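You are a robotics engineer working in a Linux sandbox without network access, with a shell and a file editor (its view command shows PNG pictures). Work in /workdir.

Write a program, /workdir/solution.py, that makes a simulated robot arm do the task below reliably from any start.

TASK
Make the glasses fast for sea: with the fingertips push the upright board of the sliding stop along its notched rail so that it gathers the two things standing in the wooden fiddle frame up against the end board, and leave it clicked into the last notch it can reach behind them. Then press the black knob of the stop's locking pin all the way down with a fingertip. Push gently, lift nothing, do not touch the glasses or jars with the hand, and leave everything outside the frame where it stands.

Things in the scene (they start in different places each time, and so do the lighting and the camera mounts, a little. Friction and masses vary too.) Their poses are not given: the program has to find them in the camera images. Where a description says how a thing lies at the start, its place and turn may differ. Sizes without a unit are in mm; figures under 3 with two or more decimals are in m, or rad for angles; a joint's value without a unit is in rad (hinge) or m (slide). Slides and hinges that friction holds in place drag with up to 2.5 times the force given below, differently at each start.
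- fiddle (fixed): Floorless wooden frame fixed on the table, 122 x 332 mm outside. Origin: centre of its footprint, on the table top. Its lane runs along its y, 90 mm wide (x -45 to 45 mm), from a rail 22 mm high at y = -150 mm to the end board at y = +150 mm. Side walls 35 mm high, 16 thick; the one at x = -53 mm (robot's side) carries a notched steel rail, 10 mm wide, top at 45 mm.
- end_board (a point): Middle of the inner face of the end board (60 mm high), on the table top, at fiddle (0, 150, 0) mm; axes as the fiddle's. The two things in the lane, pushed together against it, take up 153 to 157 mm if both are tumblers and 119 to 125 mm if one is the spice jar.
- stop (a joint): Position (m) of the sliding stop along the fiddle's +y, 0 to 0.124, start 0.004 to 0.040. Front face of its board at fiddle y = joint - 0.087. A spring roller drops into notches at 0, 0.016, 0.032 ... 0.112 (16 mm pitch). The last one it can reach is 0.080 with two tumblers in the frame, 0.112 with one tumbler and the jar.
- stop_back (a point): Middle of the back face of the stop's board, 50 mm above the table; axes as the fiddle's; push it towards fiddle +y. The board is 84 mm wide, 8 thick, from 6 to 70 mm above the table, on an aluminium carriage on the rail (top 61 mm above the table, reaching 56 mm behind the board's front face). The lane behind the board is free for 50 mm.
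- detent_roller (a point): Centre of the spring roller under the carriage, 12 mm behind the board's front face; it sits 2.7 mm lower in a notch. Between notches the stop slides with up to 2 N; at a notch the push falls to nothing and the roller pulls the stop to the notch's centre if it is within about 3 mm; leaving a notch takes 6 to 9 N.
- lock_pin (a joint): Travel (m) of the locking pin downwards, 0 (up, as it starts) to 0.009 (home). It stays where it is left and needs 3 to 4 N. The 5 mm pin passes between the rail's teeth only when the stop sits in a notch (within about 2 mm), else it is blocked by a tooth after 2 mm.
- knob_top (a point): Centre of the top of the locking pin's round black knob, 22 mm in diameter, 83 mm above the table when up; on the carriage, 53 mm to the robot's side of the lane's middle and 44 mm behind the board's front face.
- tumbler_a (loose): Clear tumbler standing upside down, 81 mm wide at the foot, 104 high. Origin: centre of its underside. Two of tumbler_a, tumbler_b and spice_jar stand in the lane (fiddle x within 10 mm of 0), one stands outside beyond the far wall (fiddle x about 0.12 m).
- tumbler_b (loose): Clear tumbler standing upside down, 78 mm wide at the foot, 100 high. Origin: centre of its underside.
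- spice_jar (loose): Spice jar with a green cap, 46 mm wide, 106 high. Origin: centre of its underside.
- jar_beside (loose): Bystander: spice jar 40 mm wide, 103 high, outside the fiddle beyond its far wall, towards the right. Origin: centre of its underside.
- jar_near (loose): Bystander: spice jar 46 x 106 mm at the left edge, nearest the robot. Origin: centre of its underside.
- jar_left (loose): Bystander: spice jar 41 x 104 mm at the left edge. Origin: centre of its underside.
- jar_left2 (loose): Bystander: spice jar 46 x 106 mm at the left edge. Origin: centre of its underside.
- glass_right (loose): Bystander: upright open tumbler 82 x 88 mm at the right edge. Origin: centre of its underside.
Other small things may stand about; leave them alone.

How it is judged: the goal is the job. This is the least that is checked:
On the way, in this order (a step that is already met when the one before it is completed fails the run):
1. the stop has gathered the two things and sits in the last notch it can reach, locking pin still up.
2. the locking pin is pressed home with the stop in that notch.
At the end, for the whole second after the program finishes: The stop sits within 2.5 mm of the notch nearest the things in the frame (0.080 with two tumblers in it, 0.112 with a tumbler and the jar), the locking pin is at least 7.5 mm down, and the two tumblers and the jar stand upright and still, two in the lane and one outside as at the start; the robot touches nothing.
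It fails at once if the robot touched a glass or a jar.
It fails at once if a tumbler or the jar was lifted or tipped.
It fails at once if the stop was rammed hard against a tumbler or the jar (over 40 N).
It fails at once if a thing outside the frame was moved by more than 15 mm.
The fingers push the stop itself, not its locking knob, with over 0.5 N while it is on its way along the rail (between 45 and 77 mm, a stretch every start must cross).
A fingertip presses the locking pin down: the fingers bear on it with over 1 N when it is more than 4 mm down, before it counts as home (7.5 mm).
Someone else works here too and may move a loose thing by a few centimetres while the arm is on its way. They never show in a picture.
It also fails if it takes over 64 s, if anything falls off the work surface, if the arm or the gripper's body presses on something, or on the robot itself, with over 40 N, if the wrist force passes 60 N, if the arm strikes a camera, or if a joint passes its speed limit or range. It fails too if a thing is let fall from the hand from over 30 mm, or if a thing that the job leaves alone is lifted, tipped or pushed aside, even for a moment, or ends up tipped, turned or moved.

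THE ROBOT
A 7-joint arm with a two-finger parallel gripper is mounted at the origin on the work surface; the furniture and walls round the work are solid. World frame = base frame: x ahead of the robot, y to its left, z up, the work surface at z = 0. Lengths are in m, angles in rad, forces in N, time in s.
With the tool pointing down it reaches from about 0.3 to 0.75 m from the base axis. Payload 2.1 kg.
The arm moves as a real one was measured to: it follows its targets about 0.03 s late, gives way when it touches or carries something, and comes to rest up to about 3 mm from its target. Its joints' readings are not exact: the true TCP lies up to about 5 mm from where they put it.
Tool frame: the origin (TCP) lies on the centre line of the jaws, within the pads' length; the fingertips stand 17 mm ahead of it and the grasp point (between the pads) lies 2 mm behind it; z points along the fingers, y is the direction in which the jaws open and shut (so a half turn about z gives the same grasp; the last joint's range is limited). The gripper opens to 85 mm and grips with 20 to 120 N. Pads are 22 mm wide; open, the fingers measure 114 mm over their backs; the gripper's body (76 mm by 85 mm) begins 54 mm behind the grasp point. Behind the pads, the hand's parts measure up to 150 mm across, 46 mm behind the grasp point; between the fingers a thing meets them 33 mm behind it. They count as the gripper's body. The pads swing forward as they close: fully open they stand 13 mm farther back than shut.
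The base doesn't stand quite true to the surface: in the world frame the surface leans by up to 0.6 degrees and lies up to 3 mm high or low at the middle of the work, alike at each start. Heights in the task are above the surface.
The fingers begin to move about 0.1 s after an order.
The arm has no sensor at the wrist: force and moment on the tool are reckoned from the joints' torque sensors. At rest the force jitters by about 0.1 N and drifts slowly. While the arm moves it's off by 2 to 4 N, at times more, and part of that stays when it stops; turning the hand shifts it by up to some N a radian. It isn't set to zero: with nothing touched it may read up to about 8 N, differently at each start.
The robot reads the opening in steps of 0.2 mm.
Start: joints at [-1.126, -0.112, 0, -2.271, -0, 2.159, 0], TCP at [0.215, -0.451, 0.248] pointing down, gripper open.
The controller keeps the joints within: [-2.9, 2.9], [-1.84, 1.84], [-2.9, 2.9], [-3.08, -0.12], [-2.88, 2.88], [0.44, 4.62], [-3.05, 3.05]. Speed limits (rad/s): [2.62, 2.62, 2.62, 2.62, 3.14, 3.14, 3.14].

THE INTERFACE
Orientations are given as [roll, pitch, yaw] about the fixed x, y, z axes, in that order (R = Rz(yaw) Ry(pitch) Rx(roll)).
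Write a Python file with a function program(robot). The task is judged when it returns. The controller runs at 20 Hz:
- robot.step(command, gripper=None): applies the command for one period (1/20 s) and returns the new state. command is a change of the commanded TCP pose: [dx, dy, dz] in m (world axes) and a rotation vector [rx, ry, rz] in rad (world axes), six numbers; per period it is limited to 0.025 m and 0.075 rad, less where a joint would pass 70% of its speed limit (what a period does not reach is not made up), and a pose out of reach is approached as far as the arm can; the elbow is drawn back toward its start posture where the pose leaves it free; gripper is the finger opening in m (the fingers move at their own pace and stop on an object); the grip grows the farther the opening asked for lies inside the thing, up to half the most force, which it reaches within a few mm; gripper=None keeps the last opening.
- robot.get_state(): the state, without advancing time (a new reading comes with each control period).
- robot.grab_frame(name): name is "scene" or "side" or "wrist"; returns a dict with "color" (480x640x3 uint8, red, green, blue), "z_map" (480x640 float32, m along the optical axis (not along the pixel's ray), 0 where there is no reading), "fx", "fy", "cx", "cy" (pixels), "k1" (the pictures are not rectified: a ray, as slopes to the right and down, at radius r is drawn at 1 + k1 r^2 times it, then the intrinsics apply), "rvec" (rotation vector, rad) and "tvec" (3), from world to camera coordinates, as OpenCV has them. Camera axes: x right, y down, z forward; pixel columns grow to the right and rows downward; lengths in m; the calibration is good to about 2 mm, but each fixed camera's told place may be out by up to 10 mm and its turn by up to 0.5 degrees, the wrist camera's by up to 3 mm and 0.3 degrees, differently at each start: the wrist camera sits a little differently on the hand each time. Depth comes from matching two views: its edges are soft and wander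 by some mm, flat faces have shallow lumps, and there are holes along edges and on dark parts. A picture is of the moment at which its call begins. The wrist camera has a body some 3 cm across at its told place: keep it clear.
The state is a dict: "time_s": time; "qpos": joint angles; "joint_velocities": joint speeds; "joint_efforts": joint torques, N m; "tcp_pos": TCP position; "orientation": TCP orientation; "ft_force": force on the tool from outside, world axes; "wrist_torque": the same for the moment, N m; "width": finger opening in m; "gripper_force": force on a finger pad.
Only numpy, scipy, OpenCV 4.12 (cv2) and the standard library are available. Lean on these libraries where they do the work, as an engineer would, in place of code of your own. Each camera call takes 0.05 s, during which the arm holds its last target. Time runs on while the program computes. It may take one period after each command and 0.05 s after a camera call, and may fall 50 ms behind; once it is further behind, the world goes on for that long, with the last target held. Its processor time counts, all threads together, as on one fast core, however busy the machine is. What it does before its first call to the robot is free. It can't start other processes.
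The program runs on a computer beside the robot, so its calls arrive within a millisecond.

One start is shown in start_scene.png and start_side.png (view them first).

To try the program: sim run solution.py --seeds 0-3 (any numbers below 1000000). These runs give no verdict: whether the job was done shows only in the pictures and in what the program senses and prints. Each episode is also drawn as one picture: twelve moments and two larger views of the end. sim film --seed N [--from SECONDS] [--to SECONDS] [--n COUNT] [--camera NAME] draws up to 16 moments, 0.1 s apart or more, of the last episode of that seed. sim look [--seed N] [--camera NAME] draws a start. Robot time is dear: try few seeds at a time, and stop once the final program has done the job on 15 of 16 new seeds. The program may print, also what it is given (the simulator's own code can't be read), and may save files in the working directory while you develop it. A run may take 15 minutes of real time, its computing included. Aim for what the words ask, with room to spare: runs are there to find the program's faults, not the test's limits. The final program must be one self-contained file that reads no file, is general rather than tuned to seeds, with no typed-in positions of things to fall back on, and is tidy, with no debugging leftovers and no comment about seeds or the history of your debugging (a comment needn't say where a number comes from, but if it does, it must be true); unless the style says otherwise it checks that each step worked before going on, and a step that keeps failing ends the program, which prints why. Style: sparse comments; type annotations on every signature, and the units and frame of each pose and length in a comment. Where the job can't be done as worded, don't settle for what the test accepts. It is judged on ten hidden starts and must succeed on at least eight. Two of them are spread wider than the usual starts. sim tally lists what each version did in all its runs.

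View /workdir/start_scene.png

View /workdir/start_side.png

```bash
cd /workdir; ls -la; sim --help; nproc; python3 -c "import matplotlib; print(matplotlib.__version__)"
```

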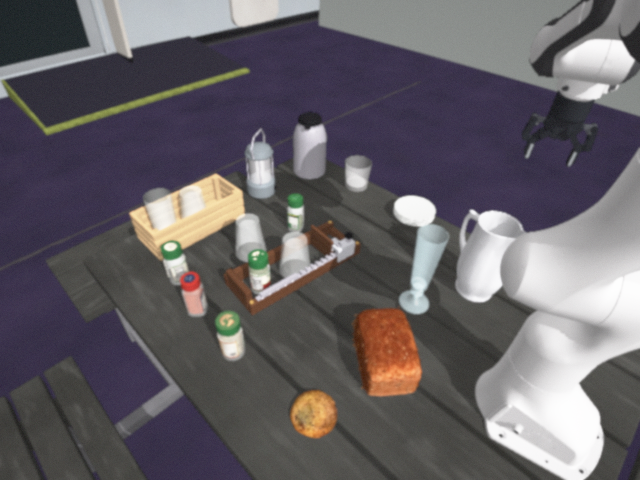

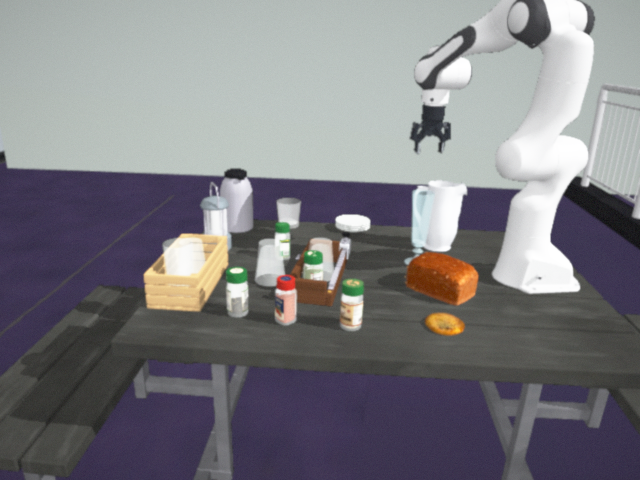

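```text
total 896
drwxr-xr-x  3 agent agent   4096 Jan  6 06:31 .
drwxr-xr-x 23 root  root    4096 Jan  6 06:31 ..
drwxr-xr-x  2 agent agent   4096 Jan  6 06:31 pics
-rw-r--r--  1 agent agent 462240 Jan  1  1970 start_scene.png
-rw-r--r--  1 agent agent 438728 Jan  1  1970 start_side.png
usage: sim [-h] {run,look,film,tally} ...

positional arguments:
  {run,look,film,tally}

options:
  -h, --help            show this help message and exit
4
Traceback (most recent call last):
  File "<string>", line 1, in <module>
    import matplotlib; print(matplotlib.__version__)
    ^^^^^^^^^^^^^^^^^
ModuleNotFoundError: No module named 'matplotlib'
```

```bash
cd /workdir; sim run --help; sim look --help; sim film --help; mkdir -p d; for s in 1 2 3 4; do sim look --seed $s --camera scene; done; ls pics
```

```text
usage: sim run [-h] [--seeds SEEDS] [--film] program

positional arguments:
  program

options:
  -h, --help     show this help message and exit
  --seeds SEEDS
  --film
usage: sim look [-h] [--seed SEED] [--camera CAMERA]

options:
  -h, --help       show this help message and exit
  --seed SEED
  --camera CAMERA
usage: sim film [-h] [--seed SEED] [--from START] [--to STOP] [--n N]
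                [--camera CAMERA]

options:
  -h, --help       show this help message and exit
  --seed SEED
  --from START
  --to STOP
  --n N
  --camera CAMERA
picture: /workdir/pics/look_1.png
picture: /workdir/pics/look_2.png
picture: /workdir/pics/look_3.png
picture: /workdir/pics/look_4.png
look_1.png
look_2.png
look_3.png
look_4.png
```

```bash
cd /workdir; python3 -c "
import cv2,numpy as np
I=[cv2.imread(f'pics/look_{s}.png') for s in (1,2,3,4)]
print(I[0].shape)
cv2.imwrite('d/m.png',np.vstack([np.hstack(I[:2]),np.hstack(I[2:])]))"
cat > cap0.py <<'E'
import pickle,time,numpy as np
def program(robot):
    s=robot.get_state(); print(s)
    F={n:robot.grab_frame(n) for n in ('scene','side','wrist')}
    for n,f in F.items(): print(n,{k:v for k,v in f.items() if k not in('color','z_map')})
    pickle.dump((s,F),open(f'/workdir/d/c0_{time.time():.0f}_{np.random.randint(999)}.pkl','wb'))
E
sim run cap0.py --seeds 0-1; ls d
```

View /workdir/d/m.png

```text
(480, 640, 3)
seed 0: ran (1.45 s)
  peaks (forces smoothed over 0.04 s; joint_speed as a share of its limit): {'wrist_N': 0.05, 'joint_speed': 0.0}
  printed:
    {'time_s': 0.0, 'qpos': array([-1.12600451e+00, -1.12217815e-01,  8.36014031e-06, -2.27267526e+00,
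           -2.49519070e-05,  2.15856624e+00,  8.22367148e-06]), 'joint_velocities': array([-0.00208427, -0.00098051, -0.00182194,  0.00025863,  0.00114177,
            0.00322339, -0.00034107]), 'joint_efforts': array([ -1.82270533, -30.00827749,  -1.85793456,  26.7948512 ,
             0.25205014,   3.7026122 ,   0.06717427]), 'tcp_pos': array([ 0.21475897, -0.45056169,  0.24771868]), 'orientation': array([ 3.14157096e+00,  1.89120948e-03, -1.12599059e+00]), 'ft_force': array([ 2.6795982 ,  3.12018898, -5.09682117]), 'wrist_torque': array([ 0.49533298, -0.2129018 ,  0.12918588]), 'gripper_force': 0.0, 'width': 0.08536200000000001}
    scene {'fx': 401.3276463881617, 'fy': 401.3276463881617, 'cx': 309.38455242266684, 'cy': 236.49346606045637, 'k1': -0.04089015452296399, 'rvec': array([ 0.93841368, -2.43960439,  1.09095897]), 'tvec': array([0.38331985, 0.27685423, 0.73302513])}
    side {'fx': 502.16200570127336, 'fy': 502.16200570127336, 'cx': 317.4303810985172, 'cy': 239.56557412766193, 'k1': -0.057908456133849616, 'rvec': array([ 0.04476841, -2.54775924,  1.79251564]), 'tvec': array([0.52825806, 0.06898995, 1.34955228])}
    wrist {'fx': 505.104839986317, 'fy': 505.104839986317, 'cx': 318.1936943227441, 'cy': 232.70651830614065, 'k1': -0.09211097181187164, 'rvec': array([-2.77504384, -0.62784607, -0.09515563]), 'tvec': array([ 0.01946808, -0.51594187,  0.23075049])}
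seed 1: ran (1.45 s)
  peaks (forces smoothed over 0.04 s; joint_speed as a share of its limit): {'wrist_N': 0.05, 'joint_speed': 0.0}
  printed:
    {'time_s': 0.0, 'qpos': array([-1.12599920e+00, -1.12212948e-01,  9.54532885e-07, -2.27268055e+00,
           -2.34518283e-05,  2.15858028e+00, -2.27241405e-06]), 'joint_velocities': array([-0.00176736, -0.00017567,  0.0023128 ,  0.00213346,  0.00141381,
            0.00157837,  0.00027982]), 'joint_efforts': array([  1.24384967, -28.1778048 ,   1.19164047,  23.34790586,
             0.73667055,   2.42726145,  -0.12677799]), 'tcp_pos': array([ 0.21475883, -0.45056301,  0.24771509]), 'orientation': array([ 3.14157306e+00,  1.88731614e-03, -1.12598297e+00]), 'ft_force': array([-0.09619005, -4.42192856, -1.35333552]), 'wrist_torque': array([ 0.0022609 ,  0.01359707, -0.0599351 ]), 'gripper_force': 0.0, 'width': 0.08536200000000001}
    scene {'fx': 401.3276463881617, 'fy': 401.3276463881617, 'cx': 309.38455242266684, 'cy': 236.49346606045637, 'k1': -0.04089015452296399, 'rvec': array([ 1.010772  , -2.40093451,  1.08610285]), 'tvec': array([0.4194672 , 0.2957711 , 0.71954432])}
    side {'fx': 502.16200570127336, 'fy': 502.16200570127336, 'cx': 317.4303810985172, 'cy': 239.56557412766193, 'k1': -0.057908456133849616, 'rvec': array([ 0.02631183, -2.57459857,  1.77762564]), 'tvec': array([0.52241312, 0.06424829, 1.37207253])}
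    wrist {'fx': 505.104839986317, 'fy': 505.104839986317, 'cx': 318.1936943227441, 'cy': 232.70651830614065, 'k1': -0.09211097181187164, 'rvec': array([-2.77504384, -0.62784607, -0.09515563]), 'tvec': array([ 0.01946701, -0.51594107,  0.23074691])}
2 run
c0_1799217161_106.pkl
c0_1799217163_386.pkl
m.png
```

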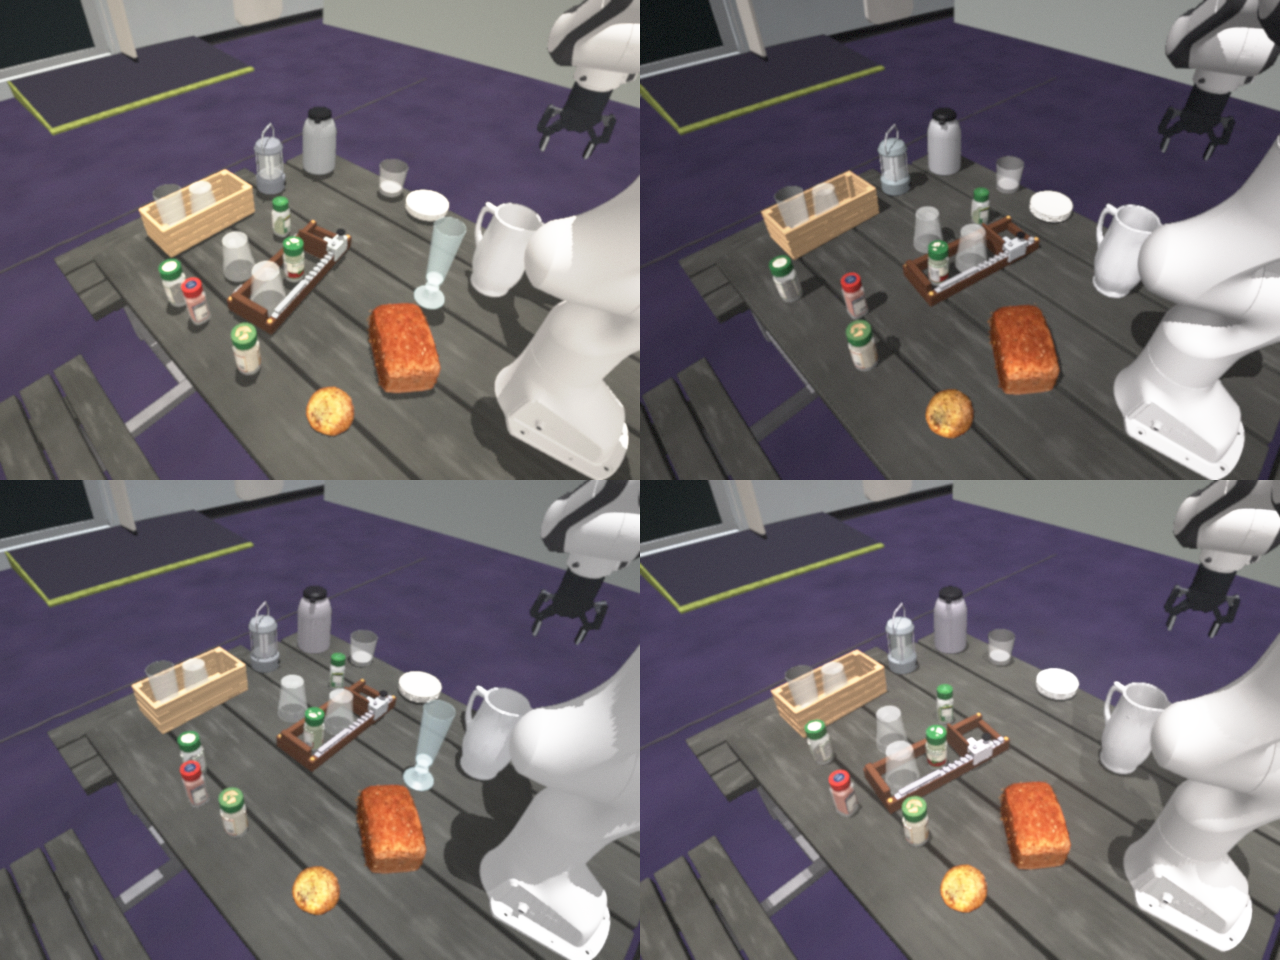

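```bash
cd /workdir; cat > util.py <<'E'
import cv2,numpy as np,pickle,glob
from scipy.spatial.transform import Rotation as Rot
def cloud(f):
    v,u=np.mgrid[:480,:640]
    K=np.array([[f['fx'],0,f['cx']],[0,f['fy'],f['cy']],[0,0,1]])
    n=cv2.undistortPoints(np.stack([u,v],-1).reshape(-1,1,2).astype(np.float32),K,np.array([f['k1'],0,0,0])).reshape(480,640,2)
    z=f['z_map'];P=np.dstack([n*z[...,None],z])
    R=cv2.Rodrigues(f['rvec'])[0]
    return (P-f['tvec'])@R, z>0
def top(f,x0=0,x1=.9,y0=-.6,y1=.5,res=.002,zm=.25):
    P,m=cloud(f);P=P[m];C=f['color'][m]
    k=(P[:,0]>x0)&(P[:,0]<x1)&(P[:,1]>y0)&(P[:,1]<y1)&(P[:,2]>-.02)
    P=P[k];C=C[k];o=np.argsort(P[:,2]);P=P[o];C=C[o]
    H,W=int((x1-x0)/res)+1,int((y1-y0)/res)+1
    r=((x1-P[:,0])/res).astype(int);c=((y1-P[:,1])/res).astype(int)
    a=np.zeros((H,W,3),np.uint8);b=a.copy();a[r,c]=C[:,::-1]
    b[r,c]=cv2.applyColorMap(np.clip((P[:,2:]+.01)/zm*255,0,255).astype(np.uint8),cv2.COLORMAP_TURBO)[:,0]
    return np.hstack([a,b])
E
python3 -c "
from util import *
s,F=pickle.load(open(sorted(glob.glob('d/c0*'))[0],'rb'))
cv2.imwrite('d/m.png',np.vstack([top(F['scene']),top(F['side'])]))
cv2.imwrite('d/w.png',F['wrist']['color'][...,::-1])
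for n,f in F.items():
  R=cv2.Rodrigues(f['rvec'])[0];c=-R.T@f['tvec'];print(n,c,R[2])
Rt=Rot.from_euler('xyz',s['orientation']).as_matrix()
print(Rt.T@(c-s['tcp_pos']),Rt.T@R.T)
"
```

View /workdir/d/m.png

View /workdir/d/w.png

```text
scene [0.04792401 0.5416813  0.69675101] [ 0.53563639 -0.52578728 -0.66078847]
side [0.49512972 1.27102234 0.54678618] [ 0.02010659 -0.93489869 -0.3543447 ]
wrist [ 0.16497573 -0.39092104  0.37387435] [ 0.12784507 -0.26882067 -0.95466805]
[-0.07549737  0.01927791 -0.12601662] [[-1.39511303e-04  9.54104576e-01  2.99473603e-01]
 [-9.99999944e-01 -2.23875556e-04  2.47398759e-04]
 [ 3.03089107e-04 -2.99473552e-01  9.54104554e-01]]
```

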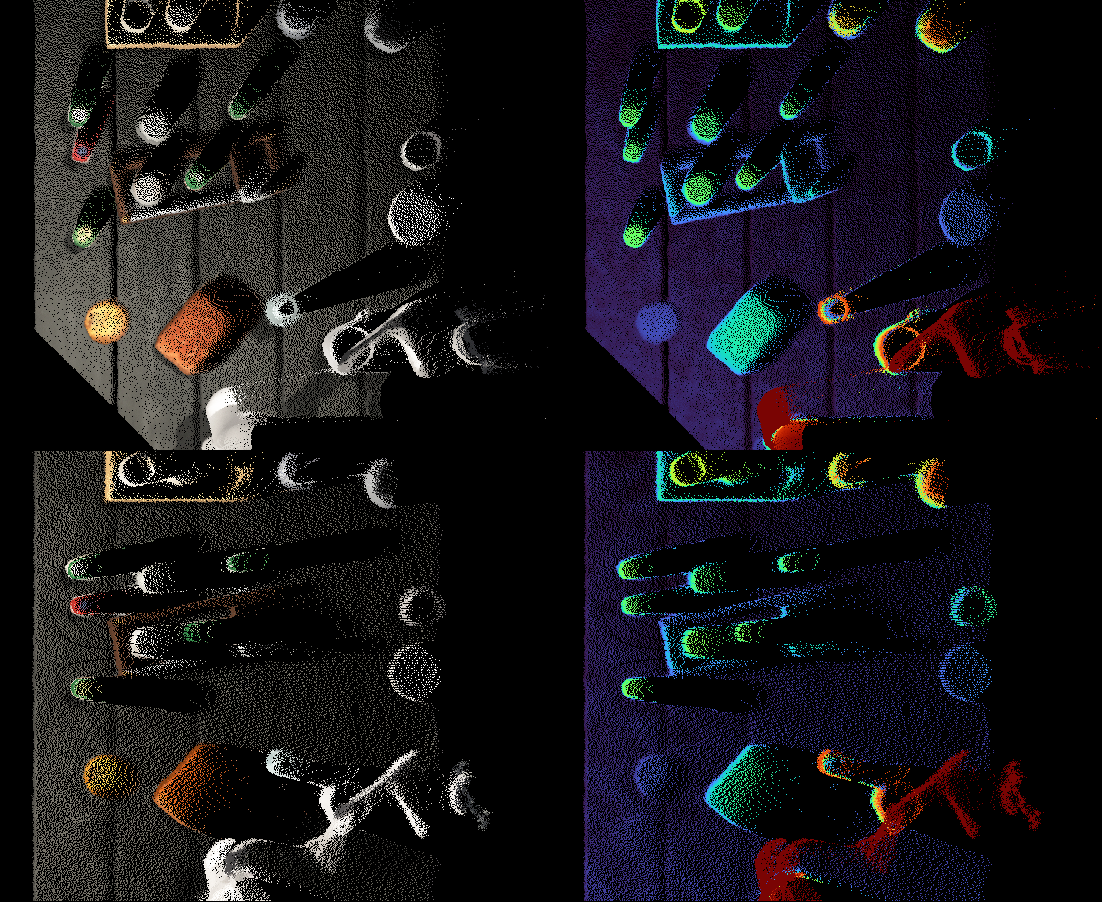

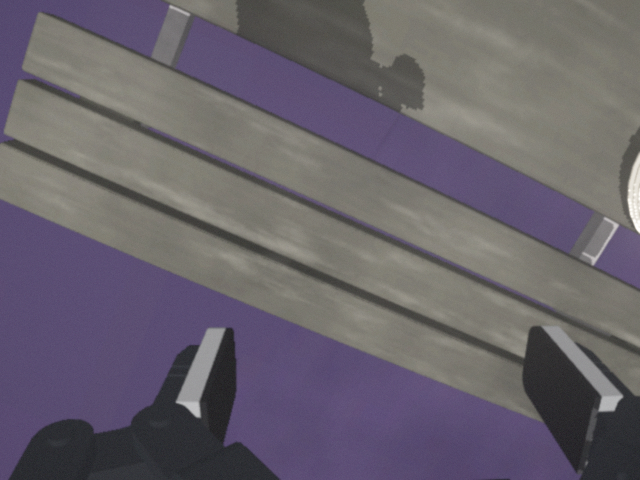

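```bash
cd /workdir; cat > base.py <<'E'
from __future__ import annotations
from dataclasses import dataclass
from typing import Any
import cv2
import numpy as np
from scipy.spatial.transform import Rotation

def cloud(frame, stride=1):
    v, u = np.mgrid[:480:stride, :640:stride]
    z = frame["z_map"][::stride, ::stride]
    seen = z > 0
    k = np.array([[frame["fx"], 0, frame["cx"]], [0, frame["fy"], frame["cy"]], [0, 0, 1]])
    px = np.stack([u[seen], v[seen]], -1).astype(np.float32)
    rays = cv2.undistortPoints(px[:, None], k, np.array([frame["k1"], 0, 0, 0]))[:, 0]
    cam = np.column_stack([rays, np.ones(len(rays))]) * z[seen, None]
    return (cam - frame["tvec"]) @ cv2.Rodrigues(frame["rvec"])[0], frame["color"][::stride, ::stride][seen]

def table_plane(p):
    r=np.hypot(p[:,0],p[:,1])
    p=p[(np.abs(p[:,2])<.025)&(r<.85)][::7]
    a=np.column_stack([p[:,:2],np.ones(len(p))]);c=np.array([0,0,np.median(p[:,2])])
    for tol in (.012,.006,.003,.003):
        k=np.abs(a@c-p[:,2])<tol
        c=np.linalg.lstsq(a[k],p[k,2],rcond=None)[0]
    return c

def coarse(frame):
    p,_=cloud(frame)
    c=table_plane(p)
    h=p[:,2]-p[:,:2]@c[:2]-c[2]
    res=.004;org=np.array([.15,-.55]);shape=(190,275)
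    ij=np.floor((p[:,:2]-org)/res).astype(int)
    k=(ij>=0).all(1)&(ij<shape).all(1)&(h>-.02)
    top=np.full(shape,-1.,np.float32);np.maximum.at(top,tuple(ij[k].T),h[k])
    seen=top>-1
    wall=(seen*np.where((top>.018)&(top<.075),1,-1)).astype(np.float32)
    flat=(seen*np.where(top<.012,1,np.where(top<.075,-1,0))).astype(np.float32)
    gx,gy=np.mgrid[-50:51,-50:51]*res
    best=(-1e9,)
    for yaw in np.radians(np.arange(-60,61,2)):
        x=np.abs(gx*np.cos(yaw)+gy*np.sin(yaw));y=np.abs(-gx*np.sin(yaw)+gy*np.cos(yaw))
        d=np.maximum(x-.061,y-.166)
        ring=((d<0)&(d>-.016)).astype(np.float32)
        clear=(((d>.004)&(d<.02))|((d<-.02)&(d>-.028))).astype(np.float32)
        s=cv2.filter2D(wall,-1,ring/ring.sum(),borderType=cv2.BORDER_CONSTANT)+cv2.filter2D(flat,-1,clear/clear.sum(),borderType=cv2.BORDER_CONSTANT)
        i=np.unravel_index(s.argmax(),shape)
        if s[i]>best[0]: best=(s[i],*(org+(np.array(i)+.5)*res),yaw)
    return best,c

def tool(yaw,tilt=0.):
    return Rotation.from_euler('z',yaw+np.pi/2)*Rotation.from_euler('y',-tilt)*Rotation.from_euler('x',np.pi)

class Arm:
    def __init__(s,robot):
        s.robot=robot;s.state=robot.get_state();s.pos=s.state['tcp_pos'].copy();s.rot=Rotation.from_euler('xyz',s.state['orientation']);s.log=[]
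    def step(s,pos,rot,g=0.):
        s.state=s.robot.step(np.r_[pos-s.pos,(rot*s.rot.inv()).as_rotvec()],g);s.pos=pos;s.rot=rot
        s.log.append((s.pos,s.state))
    def move(s,pos,rot,v=.2,w=.8):
        p0,r0=s.pos,s.rot;dr=(rot*r0.inv()).as_rotvec()
        n=int(np.ceil(1.5*max(np.linalg.norm(pos-p0)/v,np.linalg.norm(dr)/w,.2)*20))
        for i in range(1,n+1):
            t=i/n;t=t*t*(3-2*t)
            s.step(p0+t*(pos-p0),Rotation.from_rotvec(t*dr)*r0)
    def hold(s,n):
        for _ in range(n): s.step(s.pos,s.rot)
E
python3 -c "
from base import *
import pickle,glob,time
for g in sorted(glob.glob('d/c0*')):
  s,F=pickle.load(open(g,'rb'));t=time.time();print(coarse(F['scene']),time.time()-t)
  p,_=cloud(F['scene']);k=(np.hypot(p[:,0]-.28,p[:,1]+.07)<.06);print(np.percentile(p[k,2],99))
print(tool(0,.4).as_matrix())
"
cat base.py > cap1.py; cat >> cap1.py <<'E'
import pickle,time
def program(robot):
    F={'scene':robot.grab_frame('scene')}
    (sc,x,y,yaw),c=coarse(F['scene']);print(sc,x,y,yaw,c)
    a=Arm(robot);R=Rotation.from_euler('z',yaw);o=np.array([x,y,0])
    a.move(a.pos+[0.05,0,.08],a.rot)
    a.move(o+R.apply([0.0,-.03,.30]),tool(yaw),.3,1.2);a.hold(6);F['a']=robot.grab_frame('wrist');print(a.state,a.pos)
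    a.move(o+R.apply([0.0,-.08,.19]),tool(yaw));a.hold(6);F['b']=robot.grab_frame('wrist');print(a.state,a.pos)
    a.move(o+R.apply([0.0,-.08,.19]),tool(yaw,-.3));a.hold(6);F['c']=robot.grab_frame('wrist')
    a.move(o+R.apply([0.0,-.10,.16]),tool(yaw,.35));a.hold(6);F['d']=robot.grab_frame('wrist');print(a.state,a.pos)
    pickle.dump((a.log,F),open(f'/workdir/d/c1_{time.time():.0f}.pkl','wb'))
E
```

```text
((np.float32(0.8560934), np.float64(0.54), np.float64(0.10799999999999998), np.float64(0.17453292519943295)), array([-0.0032246 , -0.00097399, -0.00418202])) 0.4642035961151123
0.19803235516140075
((np.float32(0.7356495), np.float64(0.552), np.float64(-0.08800000000000002), np.float64(-0.24434609527920614)), array([-0.01091169,  0.00150466,  0.00524865])) 0.4239037036895752
0.20633505778672884
[[ 1.28369537e-16  1.00000000e+00  2.22044605e-16]
 [ 9.21060994e-01 -2.04697370e-16  3.89418342e-01]
 [ 3.89418342e-01  1.66533454e-16 -9.21060994e-01]]
```

```bash
cd /workdir; sim run cap1.py --seeds 0-2; python3 -c "
from util import *
rows=[]
for g in sorted(glob.glob('d/c1*')):
  l,F=pickle.load(open(g,'rb'));rows.append(np.hstack([F[k]['color'][...,::-1] for k in 'abd']))
cv2.imwrite('d/m.png',np.vstack(rows))"
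```

View /workdir/d/m.png

```text
seed 0: ran (9.9 s, 0.5 s of it while the program computed)
  peaks (forces smoothed over 0.04 s; joint_speed as a share of its limit): {'wrist_N': 1.58, 'joint_speed': 0.33}
  printed:
    0.72848046 0.552 -0.08800000000000002 -0.24434609527920614 [-0.01075584  0.00146673  0.00524197]
    {'time_s': 4.7, 'qpos': array([-4.06440263e-01,  9.43364543e-03,  1.93303635e-01, -1.99221400e+00,
           -8.44659081e-05,  2.00322083e+00, -1.53885494e+00]), 'joint_velocities': array([ 0.0757896 ,  0.00146976, -0.06614595, -0.00012436, -0.00064261,
            0.00059636, -0.00011276]), 'joint_efforts': array([  3.41592314, -34.52542306,   2.45588842,  28.4968594 ,
             2.1661758 ,   3.20539896,   0.14990693]), 'tcp_pos': array([ 0.54465823, -0.11783738,  0.29962926]), 'orientation': array([ 3.13990003e+00, -1.79041279e-03,  1.32574518e+00]), 'ft_force': array([-3.28670984, -4.76580305, -6.69772625]), 'wrist_torque': array([-1.05179045,  0.38758195,  0.27261801]), 'gripper_force': 0.0, 'width': 0.0} [ 0.54474234 -0.11710887  0.3       ]
    {'time_s': 6.0, 'qpos': array([-0.39190468,  0.12965828,  0.09057866, -2.1360473 , -0.01317135,
            2.26488301, -1.62006659]), 'joint_velocities': array([ 0.02822062,  0.00162339, -0.03385109,  0.00138258,  0.00040865,
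            0.00158893,  0.00054896]), 'joint_efforts': array([  3.7730323 , -37.90028802,   3.39435892,  25.62570256,
             1.99232872,   3.06657042,   0.17973242]), 'tcp_pos': array([ 0.53295642, -0.16634402,  0.18998681]), 'orientation': array([-3.14142944e+00, -1.58382057e-03,  1.32641280e+00]), 'ft_force': array([-2.79900846, -5.40709018, -6.29831292]), 'wrist_torque': array([-1.15057884,  0.32163145,  0.29312358]), 'gripper_force': 0.0, 'width': 0.0} [ 0.53264625 -0.16562366  0.19      ]
    {'time_s': 8.55, 'qpos': array([-0.50560765,  0.231636  ,  0.04951037, -2.08766602,  0.41080504,
            2.20029155, -2.04926104]), 'joint_velocities': array([-0.02801049,  0.00184399,  0.01143336,  0.00280761,  0.00290638,
            0.00057918,  0.00177777]), 'joint_efforts': array([  2.19339727, -40.81712924,   3.97123349,  24.92790858,
             2.38064533,   1.59229956,   0.4075688 ]), 'tcp_pos': array([ 0.52778468, -0.18588429,  0.15947031]), 'orientation': array([ 3.14142703, -0.34833749,  1.32850313]), 'ft_force': array([-2.80786775, -4.24521518, -6.38824419]), 'wrist_torque': array([-1.67080147,  0.47372069,  0.33381625]), 'gripper_force': 0.0, 'width': 0.0} [ 0.52780781 -0.18502957  0.16      ]
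seed 1: ran (10.19 s, 0.29 s of it while the program computed)
  peaks (forces smoothed over 0.04 s; joint_speed as a share of its limit): {'wrist_N': 1.58, 'joint_speed': 0.33}
  printed:
    0.8433747 0.54 0.10799999999999998 0.17453292519943295 [-0.00320244 -0.00078172 -0.00419775]
    {'time_s': 4.9917, 'qpos': array([-0.087247  , -0.0107121 ,  0.226928  , -2.01611973,  0.00492112,
            2.00737835, -1.60683834]), 'joint_velocities': array([ 8.67262696e-02, -2.04629772e-03, -7.80036561e-02, -4.08293678e-04,
           -9.24220780e-04, -1.61863506e-03, -7.92642649e-06]), 'joint_efforts': array([ -1.10563116, -30.68720278,  -2.2398606 ,  26.59366679,
             0.79967869,   3.02656997,   0.23427697]), 'tcp_pos': array([0.54517031, 0.07756215, 0.2996323 ]), 'orientation': array([ 3.13982329e+00, -1.99056772e-03,  1.74443349e+00]), 'ft_force': array([-4.23689003,  2.05597543, -1.94259182]), 'wrist_torque': array([-0.19586774,  0.21774204,  0.36926948]), 'gripper_force': 0.0, 'width': 0.0} [0.54520945 0.07845577 0.3       ]
    {'time_s': 6.2917, 'qpos': array([-0.05892359,  0.12056182,  0.11159729, -2.14847283, -0.01592285,
            2.26799401, -1.68389884]), 'joint_velocities': array([ 0.02986592, -0.00124556, -0.04468121, -0.00017713, -0.0003317 ,
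            0.00026547,  0.00162332]), 'joint_efforts': array([ -1.67863173, -34.7769378 ,  -2.13219675,  24.94239161,
             1.14079889,   3.31012272,   0.45863638]), 'tcp_pos': array([0.55419638, 0.02837087, 0.1900318 ]), 'orientation': array([-3.14150507e+00, -1.20734985e-03,  1.74599620e+00]), 'ft_force': array([-5.6030223 ,  3.14230221, -1.14191118]), 'wrist_torque': array([-0.12169059,  0.23943761,  0.50070189]), 'gripper_force': 0.0, 'width': 0.0} [0.55389185 0.02921538 0.19      ]
    {'time_s': 8.8417, 'qpos': array([-0.15765832,  0.23889327,  0.05517067, -2.07338944,  0.3933568 ,
            2.17437381, -2.09834171]), 'joint_velocities': array([-2.37863076e-02, -1.77066833e-03,  6.53343760e-03,  2.55124271e-03,
           -6.90142092e-05,  2.26186139e-04, -3.05461692e-04]), 'joint_efforts': array([ -1.26133845, -37.30009804,   0.28949791,  23.30208388,
             1.28736542,   2.3546728 ,   0.42062134]), 'tcp_pos': array([0.55734931, 0.00840312, 0.15944442]), 'orientation': array([-3.14142646, -0.34825289,  1.74737668]), 'ft_force': array([-3.73282467,  1.42571649,  0.97675574]), 'wrist_torque': array([-0.45974574, -0.0131197 ,  0.34551166]), 'gripper_force': 0.0, 'width': 0.0} [0.55736482 0.00951922 0.16      ]
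seed 2: ran (9.72 s, 0.27 s of it while the program computed)
  peaks (forces smoothed over 0.04 s; joint_speed as a share of its limit): {'wrist_N': 1.58, 'joint_speed': 0.35}
  printed:
    0.8402624 0.476 -0.020000000000000018 -0.20943951023931956 [-0.00406441  0.00127874 -0.00926591]
    {'time_s': 4.5167, 'qpos': array([-0.27378733, -0.24981643,  0.15611656, -2.27546089,  0.04487712,
            2.02713951, -1.50442139]), 'joint_velocities': array([ 0.06334595,  0.00287413, -0.05401224, -0.00021877, -0.01342425,
           -0.00145841, -0.00019821]), 'joint_efforts': array([  0.51352272, -23.05756352,  -1.9321946 ,  26.04637403,
             0.65819844,   3.22305288,   0.05337374]), 'tcp_pos': array([ 0.46880688, -0.05001966,  0.30021698]), 'orientation': array([-3.14041762e+00, -1.73854993e-03,  1.36215136e+00]), 'ft_force': array([-0.53763475,  0.20185257, -2.50953837]), 'wrist_torque': array([-0.00827651,  0.26453258, -0.00369152]), 'gripper_force': 0.0, 'width': 0.0} [ 0.46976265 -0.04934443  0.3       ]
    {'time_s': 5.8167, 'qpos': array([-0.27224717, -0.1144575 ,  0.05935931, -2.43986612,  0.01225751,
            2.32527779, -1.58258374]), 'joint_velocities': array([ 2.05196987e-02,  1.46002920e-03, -1.87653119e-02, -1.06299370e-03,
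           -2.09239600e-03, -1.36546197e-05,  5.12934685e-04]), 'joint_efforts': array([  0.60420719, -27.41979561,  -0.76426139,  24.78465342,
             0.48684501,   3.26599372,  -0.12202045]), 'tcp_pos': array([ 0.45957114, -0.09886975,  0.18991053]), 'orientation': array([-3.14130680e+00, -2.15666442e-03,  1.36091025e+00]), 'ft_force': array([-3.11636576,  0.81725734, -3.40160622]), 'wrist_torque': array([-0.01266249,  0.21184965, -0.01546728]), 'gripper_force': 0.0, 'width': 0.0} [ 0.45936706 -0.09825181  0.19      ]
    {'time_s': 8.3667, 'qpos': array([-0.29762345, -0.00952234, -0.09167729, -2.41155575,  0.45727611,
            2.28290377, -2.07485749]), 'joint_velocities': array([-4.03250581e-02, -6.73036685e-04,  2.63109879e-02, -7.21441152e-04,
           -2.20066929e-05, -1.64191007e-04, -7.77879195e-04]), 'joint_efforts': array([  0.03266864, -31.04189525,   0.9151811 ,  24.39016818,
             1.0476058 ,   2.49190598,  -0.12011444]), 'tcp_pos': array([ 0.45503149, -0.11879454,  0.15955631]), 'orientation': array([ 3.14143409, -0.34757473,  1.3633026 ]), 'ft_force': array([-2.25298452,  0.11905005, -4.48957627]), 'wrist_torque': array([-0.33510468,  0.42897019, -0.07797454]), 'gripper_force': 0.0, 'width': 0.0} [ 0.45520883 -0.11781476  0.16      ]
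seed 0 drawn, picture: /workdir/pics/film_5_0.png
seed 1 drawn, picture: /workdir/pics/film_5_1.png
seed 2 drawn, picture: /workdir/pics/film_5_2.png
3 run
```

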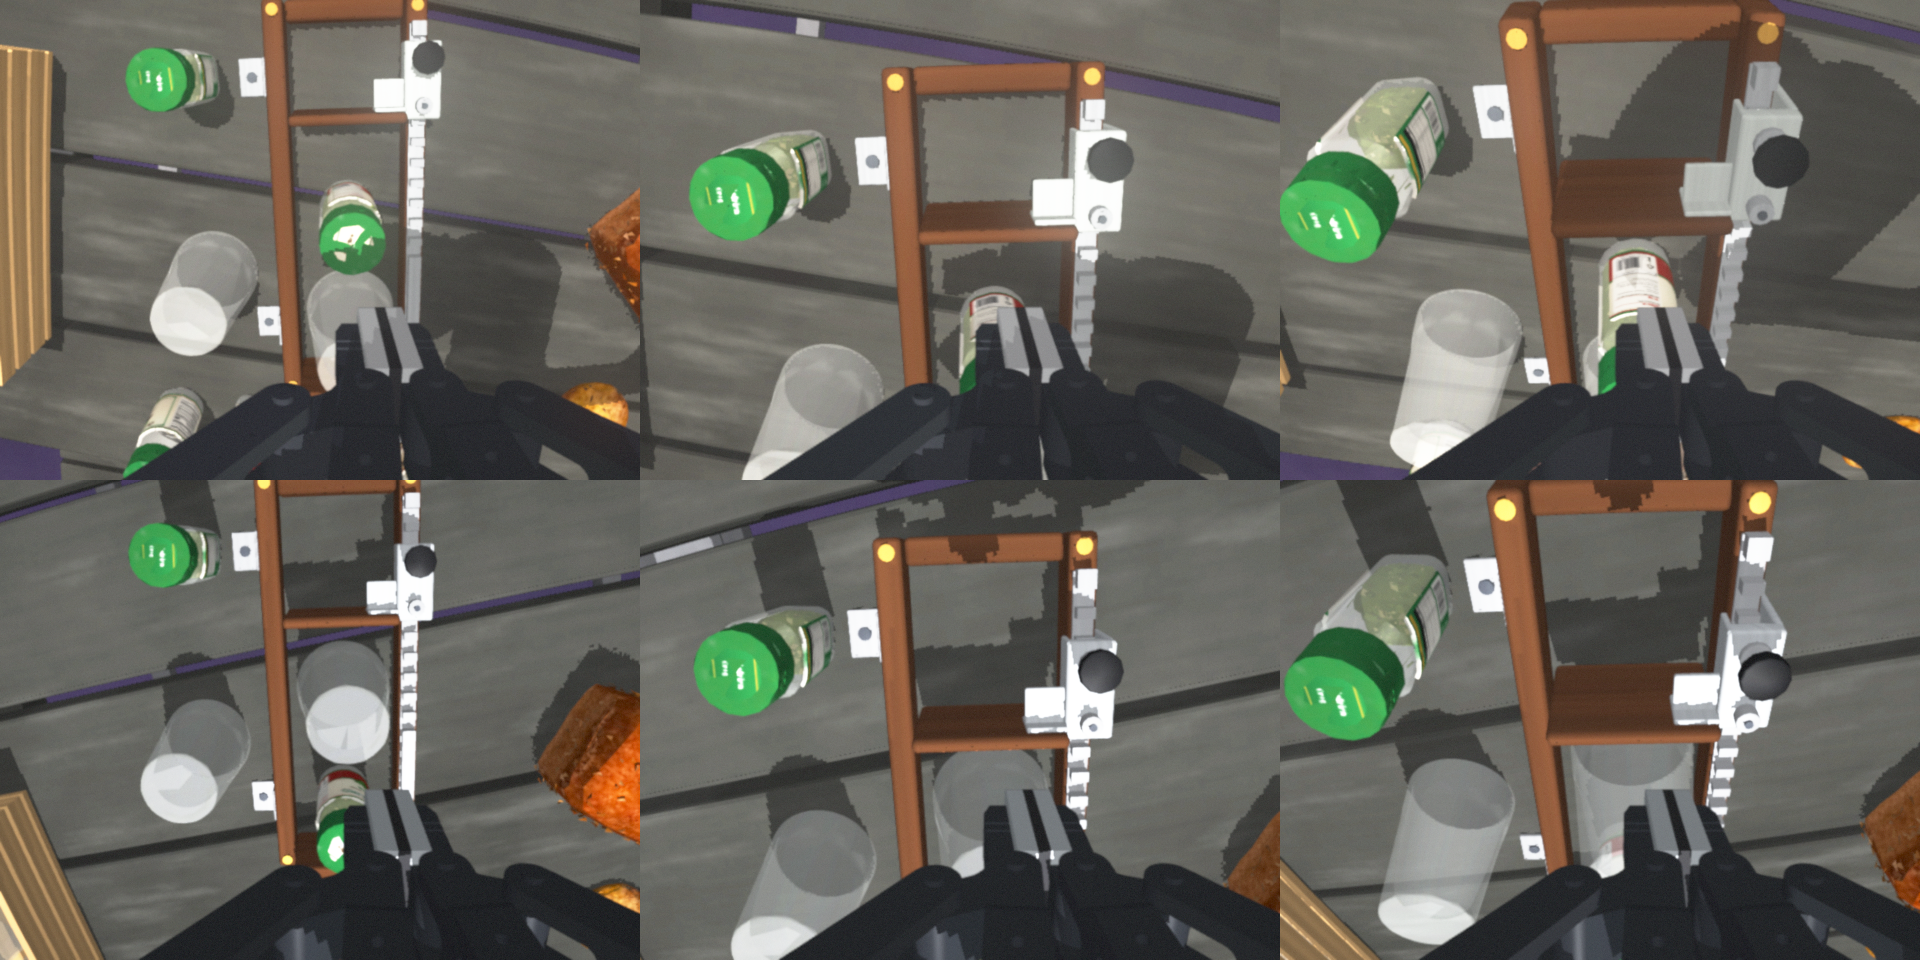

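```bash
cd /workdir; ls d; cat > an1.py <<'E'
from util import *
import base
rows=[]
for g in sorted(glob.glob('d/c1*')):
  l,F=pickle.load(open(g,'rb'))
  (sc,x,y,yaw),c=base.coarse(F['scene']);R=Rot.from_euler('z',yaw)
  row=[]
  for k in 'abd':
    p,col=base.cloud(F[k]);c=base.table_plane(p);print(k,c, c@[x,y,1])
    p[:,2]-=p[:,:2]@c[:2]+c[2];q=R.inv().apply(p-[x,y,0])*1000
    m=(np.abs(q[:,0])<100)&(np.abs(q[:,1])<190)&(q[:,2]<120);q=q[m];col=col[m];o=np.argsort(q[:,2]);q=q[o];col=col[o]
    a=np.zeros((571,301,3),np.uint8);b=a.copy();r=((190-q[:,1])*1.5).astype(int);cc=((q[:,0]+100)*1.5).astype(int)
    a[r,cc]=col[:,::-1];b[r,cc]=cv2.applyColorMap(np.clip(q[:,2:]/110*255,0,255).astype(np.uint8),cv2.COLORMAP_TURBO)[:,0]
    row+=[a,b]
  rows.append(np.hstack(row))
cv2.imwrite('d/m.png',np.vstack(rows))
E
python3 an1.py
```

View /workdir/d/m.png

View /workdir/pics/film_5_2.png

```text
c0_1799217161_106.pkl
c0_1799217163_386.pkl
c1_1799217290.pkl
c1_1799217291.pkl
m.png
w.png
a [-0.00923141 -0.00632355  0.00470913] -0.0009587776544421238
b [-0.00953912 -0.00566316  0.00480961] -0.0009531325527849773
d [-0.00781369 -0.00388582  0.00475272] 0.00011366288732059162
a [-0.01360595 -0.0060953   0.00475809] -0.0015964355707308213
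b [-0.01333078 -0.00504098  0.00479562] -0.0014490089047408741
d [-0.01228975 -0.00361651  0.00584319] 6.560158750307157e-05
```

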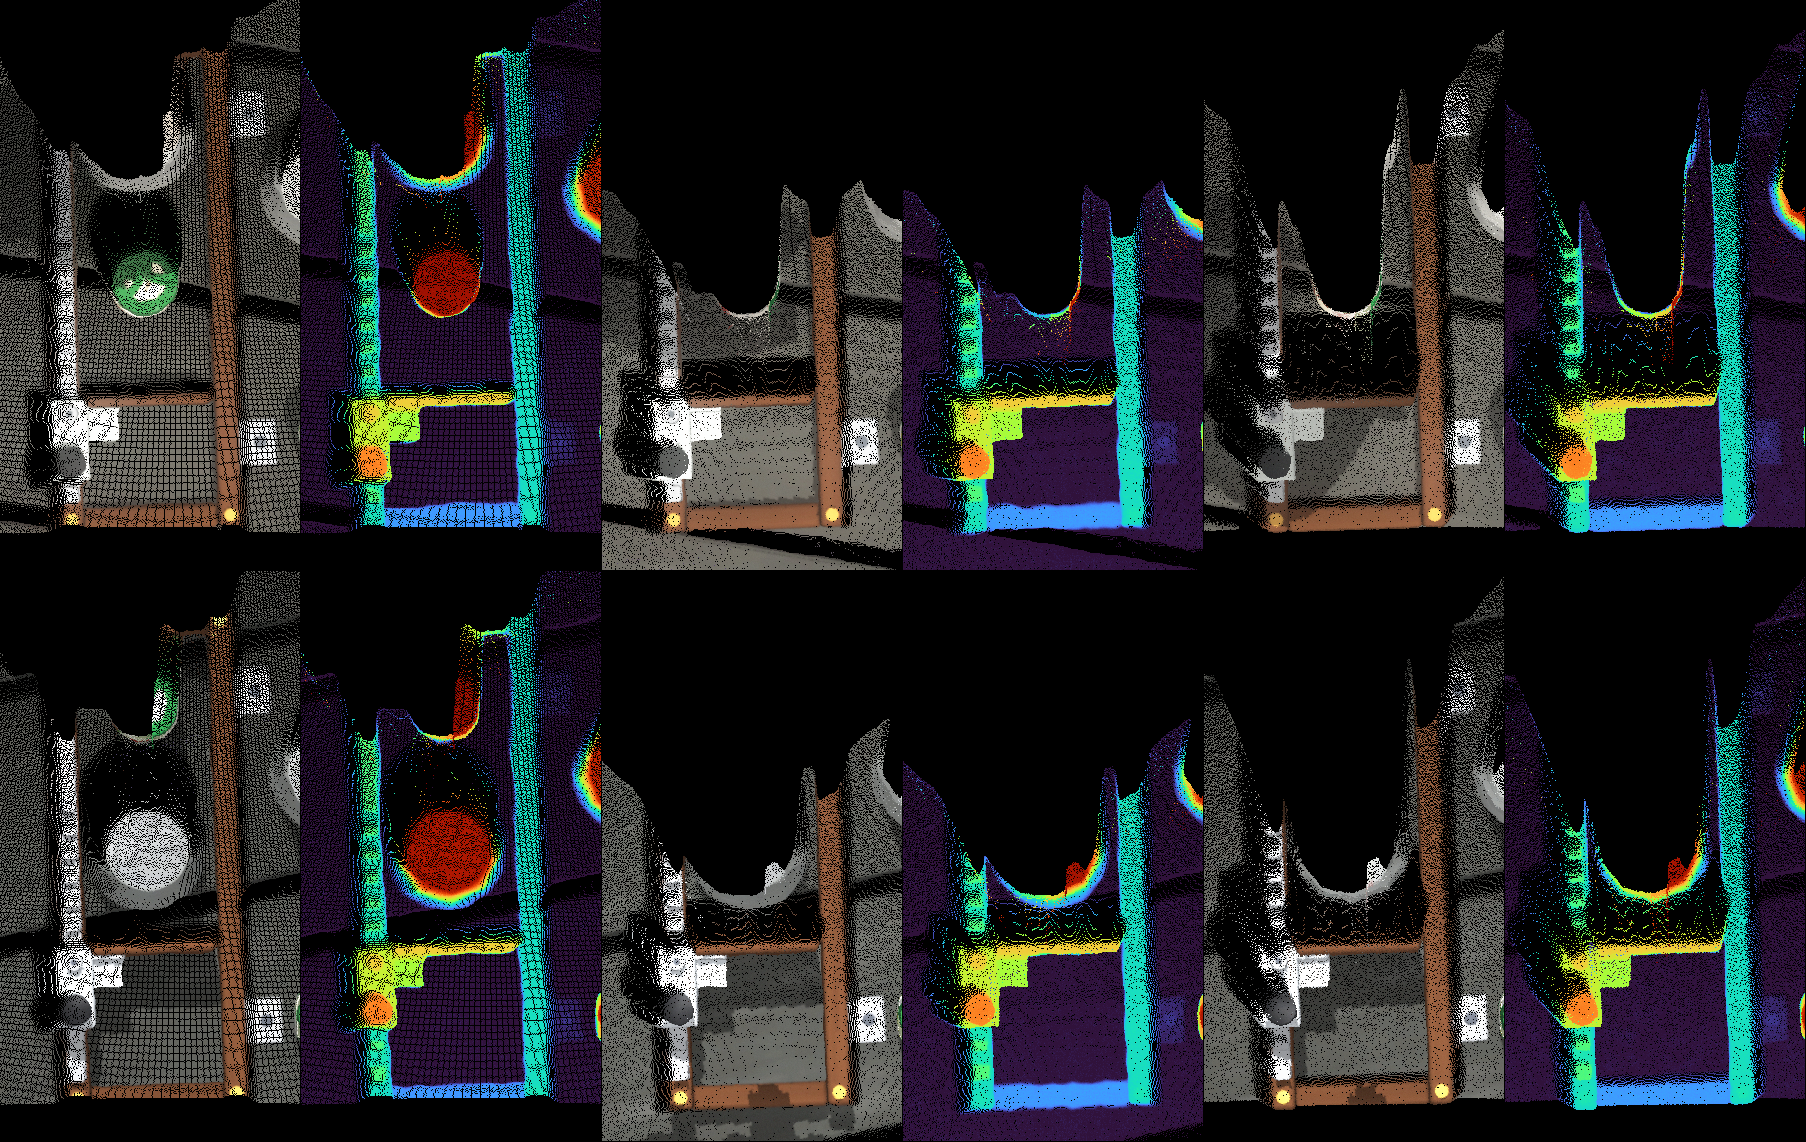

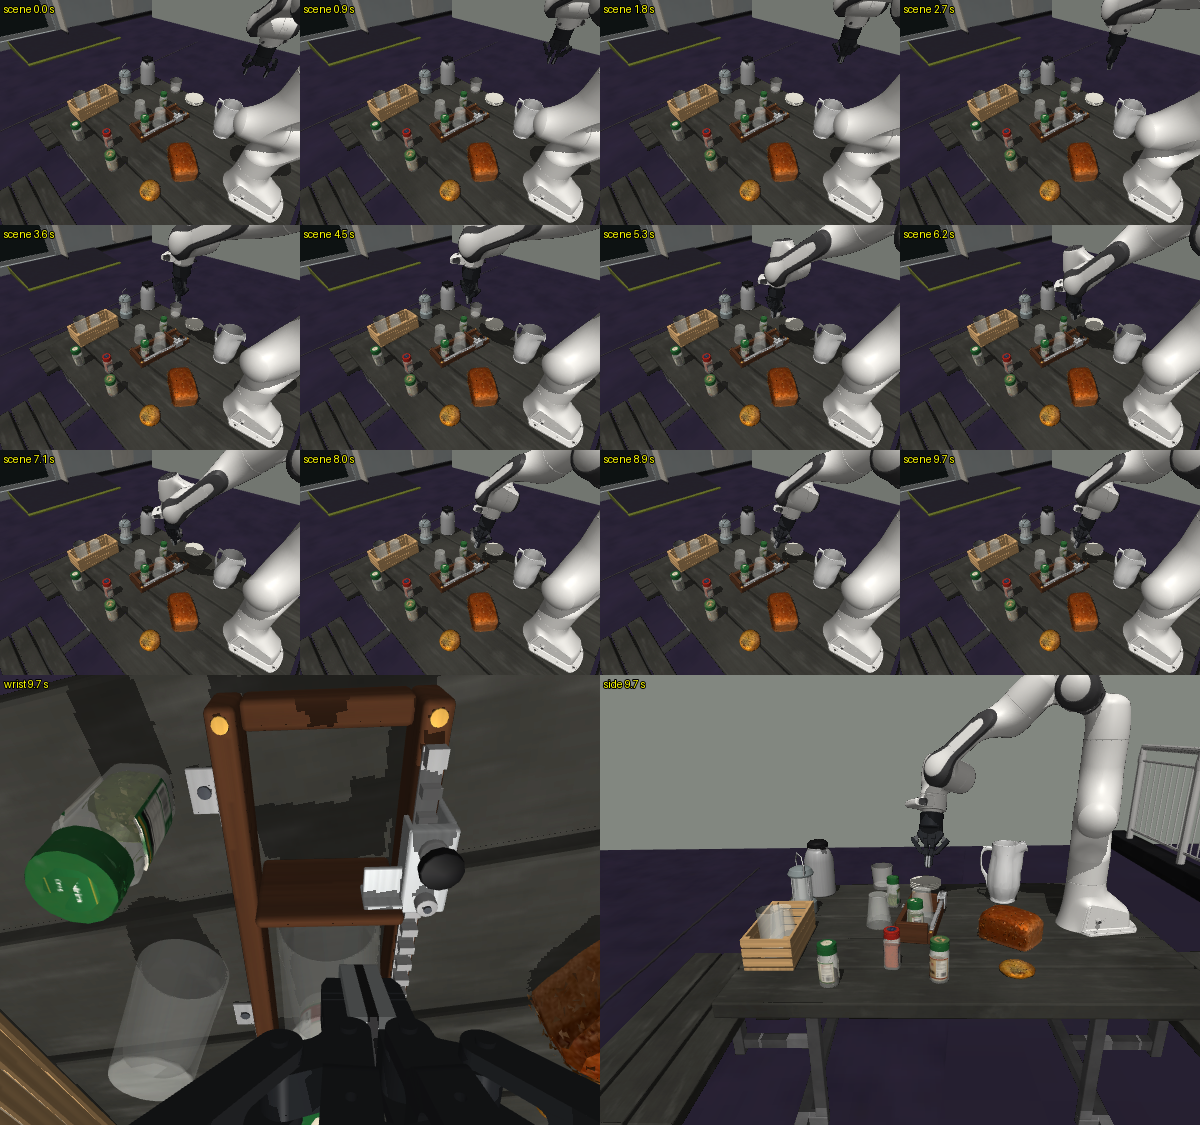

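```bash
cd /workdir; cat > base2.py <<'E'
def ortho(frame, o, R, z, xs, ys):
    gx,gy=np.meshgrid(xs,ys,indexing='ij')
    w=o+R.apply(np.column_stack([gx.ravel(),gy.ravel(),np.full(gx.size,z)]))
    c=w@cv2.Rodrigues(frame['rvec'])[0].T+frame['tvec'];n=c[:,:2]/c[:,2:]
    n*=1+frame['k1']*(n**2).sum(1,keepdims=True)
    uv=(n*[frame['fx'],frame['fy']]+[frame['cx'],frame['cy']]).astype(np.float32).reshape(*gx.shape,2)
    return cv2.remap(frame['color'],uv,None,cv2.INTER_LINEAR)
def level(frame,o,yaw):
    p,col=cloud(frame,2);c=table_plane(p[np.linalg.norm(p[:,:2]-o[:2],axis=1)<.25])
    R=Rotation.from_rotvec([c[1],-c[0],0])*Rotation.from_euler('z',yaw)
    return np.r_[o[:2],c@[o[0],o[1],1]],R
def studs(frame,o,R,ends=(-1,1),v=False):
    out=[]
    for sy in ends:
      for sx in (-1,1):
        m=np.array([.053*sx,.158*sy]);g=np.arange(-.025,.025,.0005)
        im=ortho(frame,o,R,.036,m[0]+g,m[1]+g).astype(np.float32)
        yel=(im[...,1]-im[...,2])
        yel=cv2.GaussianBlur(yel,(0,0),1.5)
        i=np.unravel_index(cv2.GaussianBlur(yel,(0,0),4).argmax(),yel.shape)
        n,l,st,ce=cv2.connectedComponentsWithStats((yel>.65*yel[i]).astype(np.uint8))
        k=l[i];c=m+g[0]+ce[k][::-1]*.0005;d=np.sqrt(st[k,4]*4/np.pi)*.5
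        if v: print('  stud',sx,sy,(c*1000).round(1),'d',round(d,1),'pk',yel[i].round(),im[i])
        if 5<d<11 and yel[i]>30: out.append((m,c))
    return out
def refine(frame,o,yaw,ends=(-1,1),v=False):
    o,R=level(frame,o,yaw);s=studs(frame,o,R,ends,v)
    m=np.array([a for a,b in s]);c=np.array([b for a,b in s])
    mz=(m-m.mean(0))@[1,1j];cz=(c-c.mean(0))@[1,1j];k=(cz*mz.conj()).sum()/(abs(mz)**2).sum()
    dy=np.angle(k) if len(ends)>1 else 0.
    t=c.mean(0)@[1,1j]-np.exp(1j*dy)*(m.mean(0)@[1,1j])
    if v: print('  scale',abs(k),'dyaw',np.degrees(np.angle(k)),'res',np.abs(cz-k*mz).max()*1000)
    return o+R.apply([t.real,t.imag,0]),R*Rotation.from_euler('z',dy),yaw+dy
def stop(frame,o,R):
    p,col=cloud(frame);q=R.inv().apply(p-o)
    k=(np.abs(q[:,0]+.053)<.016)&(q[:,1]>-.15)&(q[:,1]<.02)&(np.abs(q[:,2]-.083)<.012)
    kn=q[k&(q[:,2]>np.percentile(q[k,2],80)-.003)];c=kn.mean(0)
    k=(np.abs(q[:,0]-.012)<.025)&(np.abs(q[:,1]-c[1]-.04)<.009)&(np.abs(q[:,2]-.07)<.003)
    b=q[k]
    print('  knob',(c*1000).round(1),len(kn),'j',round(c[1]*1000+131,1),'board j',(np.percentile(b[:,1],[5,50,95])*1000+91).round(1),np.median(b[:,2]).round(4),len(b))
    return c
E
cat base.py base2.py > b.py; python3 -c "
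from b import *
import pickle,glob
for g in sorted(glob.glob('d/c1*')):
  l,F=pickle.load(open(g,'rb'))
  (sc,x,y,yaw),c=coarse(F['scene'])
  for k in 'bcd':
    print(k)
    try:
      o,R,yw=refine(F[k],np.array([x,y,0]),yaw,(-1,),True);print(o);stop(F[k],o,R)
    except Exception as e: print(e)
"
```

```text
b
  stud -1 -1 [ -52.5 -156.7] d 8.7 pk 112.0 [254. 232. 119.]
  stud 1 -1 [  53.2 -153.2] d 8.8 pk 116.0 [255. 239. 123.]
  scale 0.9983378911006155 dyaw 1.9052763999681688 res 1.3877787807814457e-14
[ 0.53981421  0.11106244 -0.00095762]
  knob [ -53.1 -121.6   81.5] 1390 j 9.4 board j [ 7.5 10.3 13.7] 0.0692 1105
c
  stud -1 -1 [ -52.8 -157. ] d 8.6 pk 114.0 [254. 231. 115.]
  stud 1 -1 [  52.9 -153.5] d 8.6 pk 118.0 [255. 239. 121.]
  scale 0.9979182196105855 dyaw 1.8835304436377074 res 1.4094628242311558e-14
[ 0.5395831   0.11069828 -0.00159092]
  knob [ -53.1 -121.2   81.4] 1192 j 9.8 board j [ 8.  10.6 13.9] 0.0693 966
d
  stud -1 -1 [ -52.2 -156.8] d 9.0 pk 69.0 [192. 144.  75.]
  stud 1 -1 [  53.5 -153. ] d 8.8 pk 115.0 [254. 234. 119.]
  scale 0.9979823661559539 dyaw 2.0784389858635888 res 0.0
[5.40096802e-01 1.11146285e-01 7.33038037e-05]
  knob [ -52.9 -122.4   81.4] 1866 j 8.6 board j [ 7.6  9.8 13.3] 0.069 1318
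b
  stud -1 -1 [ -48.  -161.6] d 9.1 pk 117.0 [255. 251. 132.]
  stud 1 -1 [  57.9 -157.7] d 9.3 pk 117.0 [255. 250. 132.]
  scale 0.9995548332685777 dyaw 2.0893221273877596 res 1.4094628242311558e-14
[ 0.48051297 -0.02267082 -0.00149084]
  knob [ -54.2 -101.8   81.5] 1268 j 29.2 board j [28.  30.4 33.8] 0.0692 1050
c
  stud -1 -1 [ -48.  -162.5] d 8.4 pk 103.0 [238. 198.  95.]
  stud 1 -1 [  57.9 -158.7] d 8.5 pk 104.0 [240. 201.  98.]
  scale 0.9995552973135311 dyaw 2.0556086582120647 res 6.938893903907228e-15
[ 0.48033387 -0.02353129 -0.00245648]
  knob [ -53.5 -100.9   81.6] 1200 j 30.1 board j [28.8 31.5 34.8] 0.0693 802
d
  stud -1 -1 [ -47.7 -161. ] d 9.3 pk 113.0 [255. 253. 140.]
  stud 1 -1 [  58.2 -156.9] d 9.2 pk 114.0 [255. 252. 137.]
  scale 1.0001691986656371 dyaw 2.2113436758734673 res 1.5515838457795457e-14
[ 4.80923046e-01 -2.19731292e-02 -2.32612496e-06]
  knob [ -54.2 -103.2   81.5] 1664 j 27.8 board j [27.8 30.  33.9] 0.0689 1198
```

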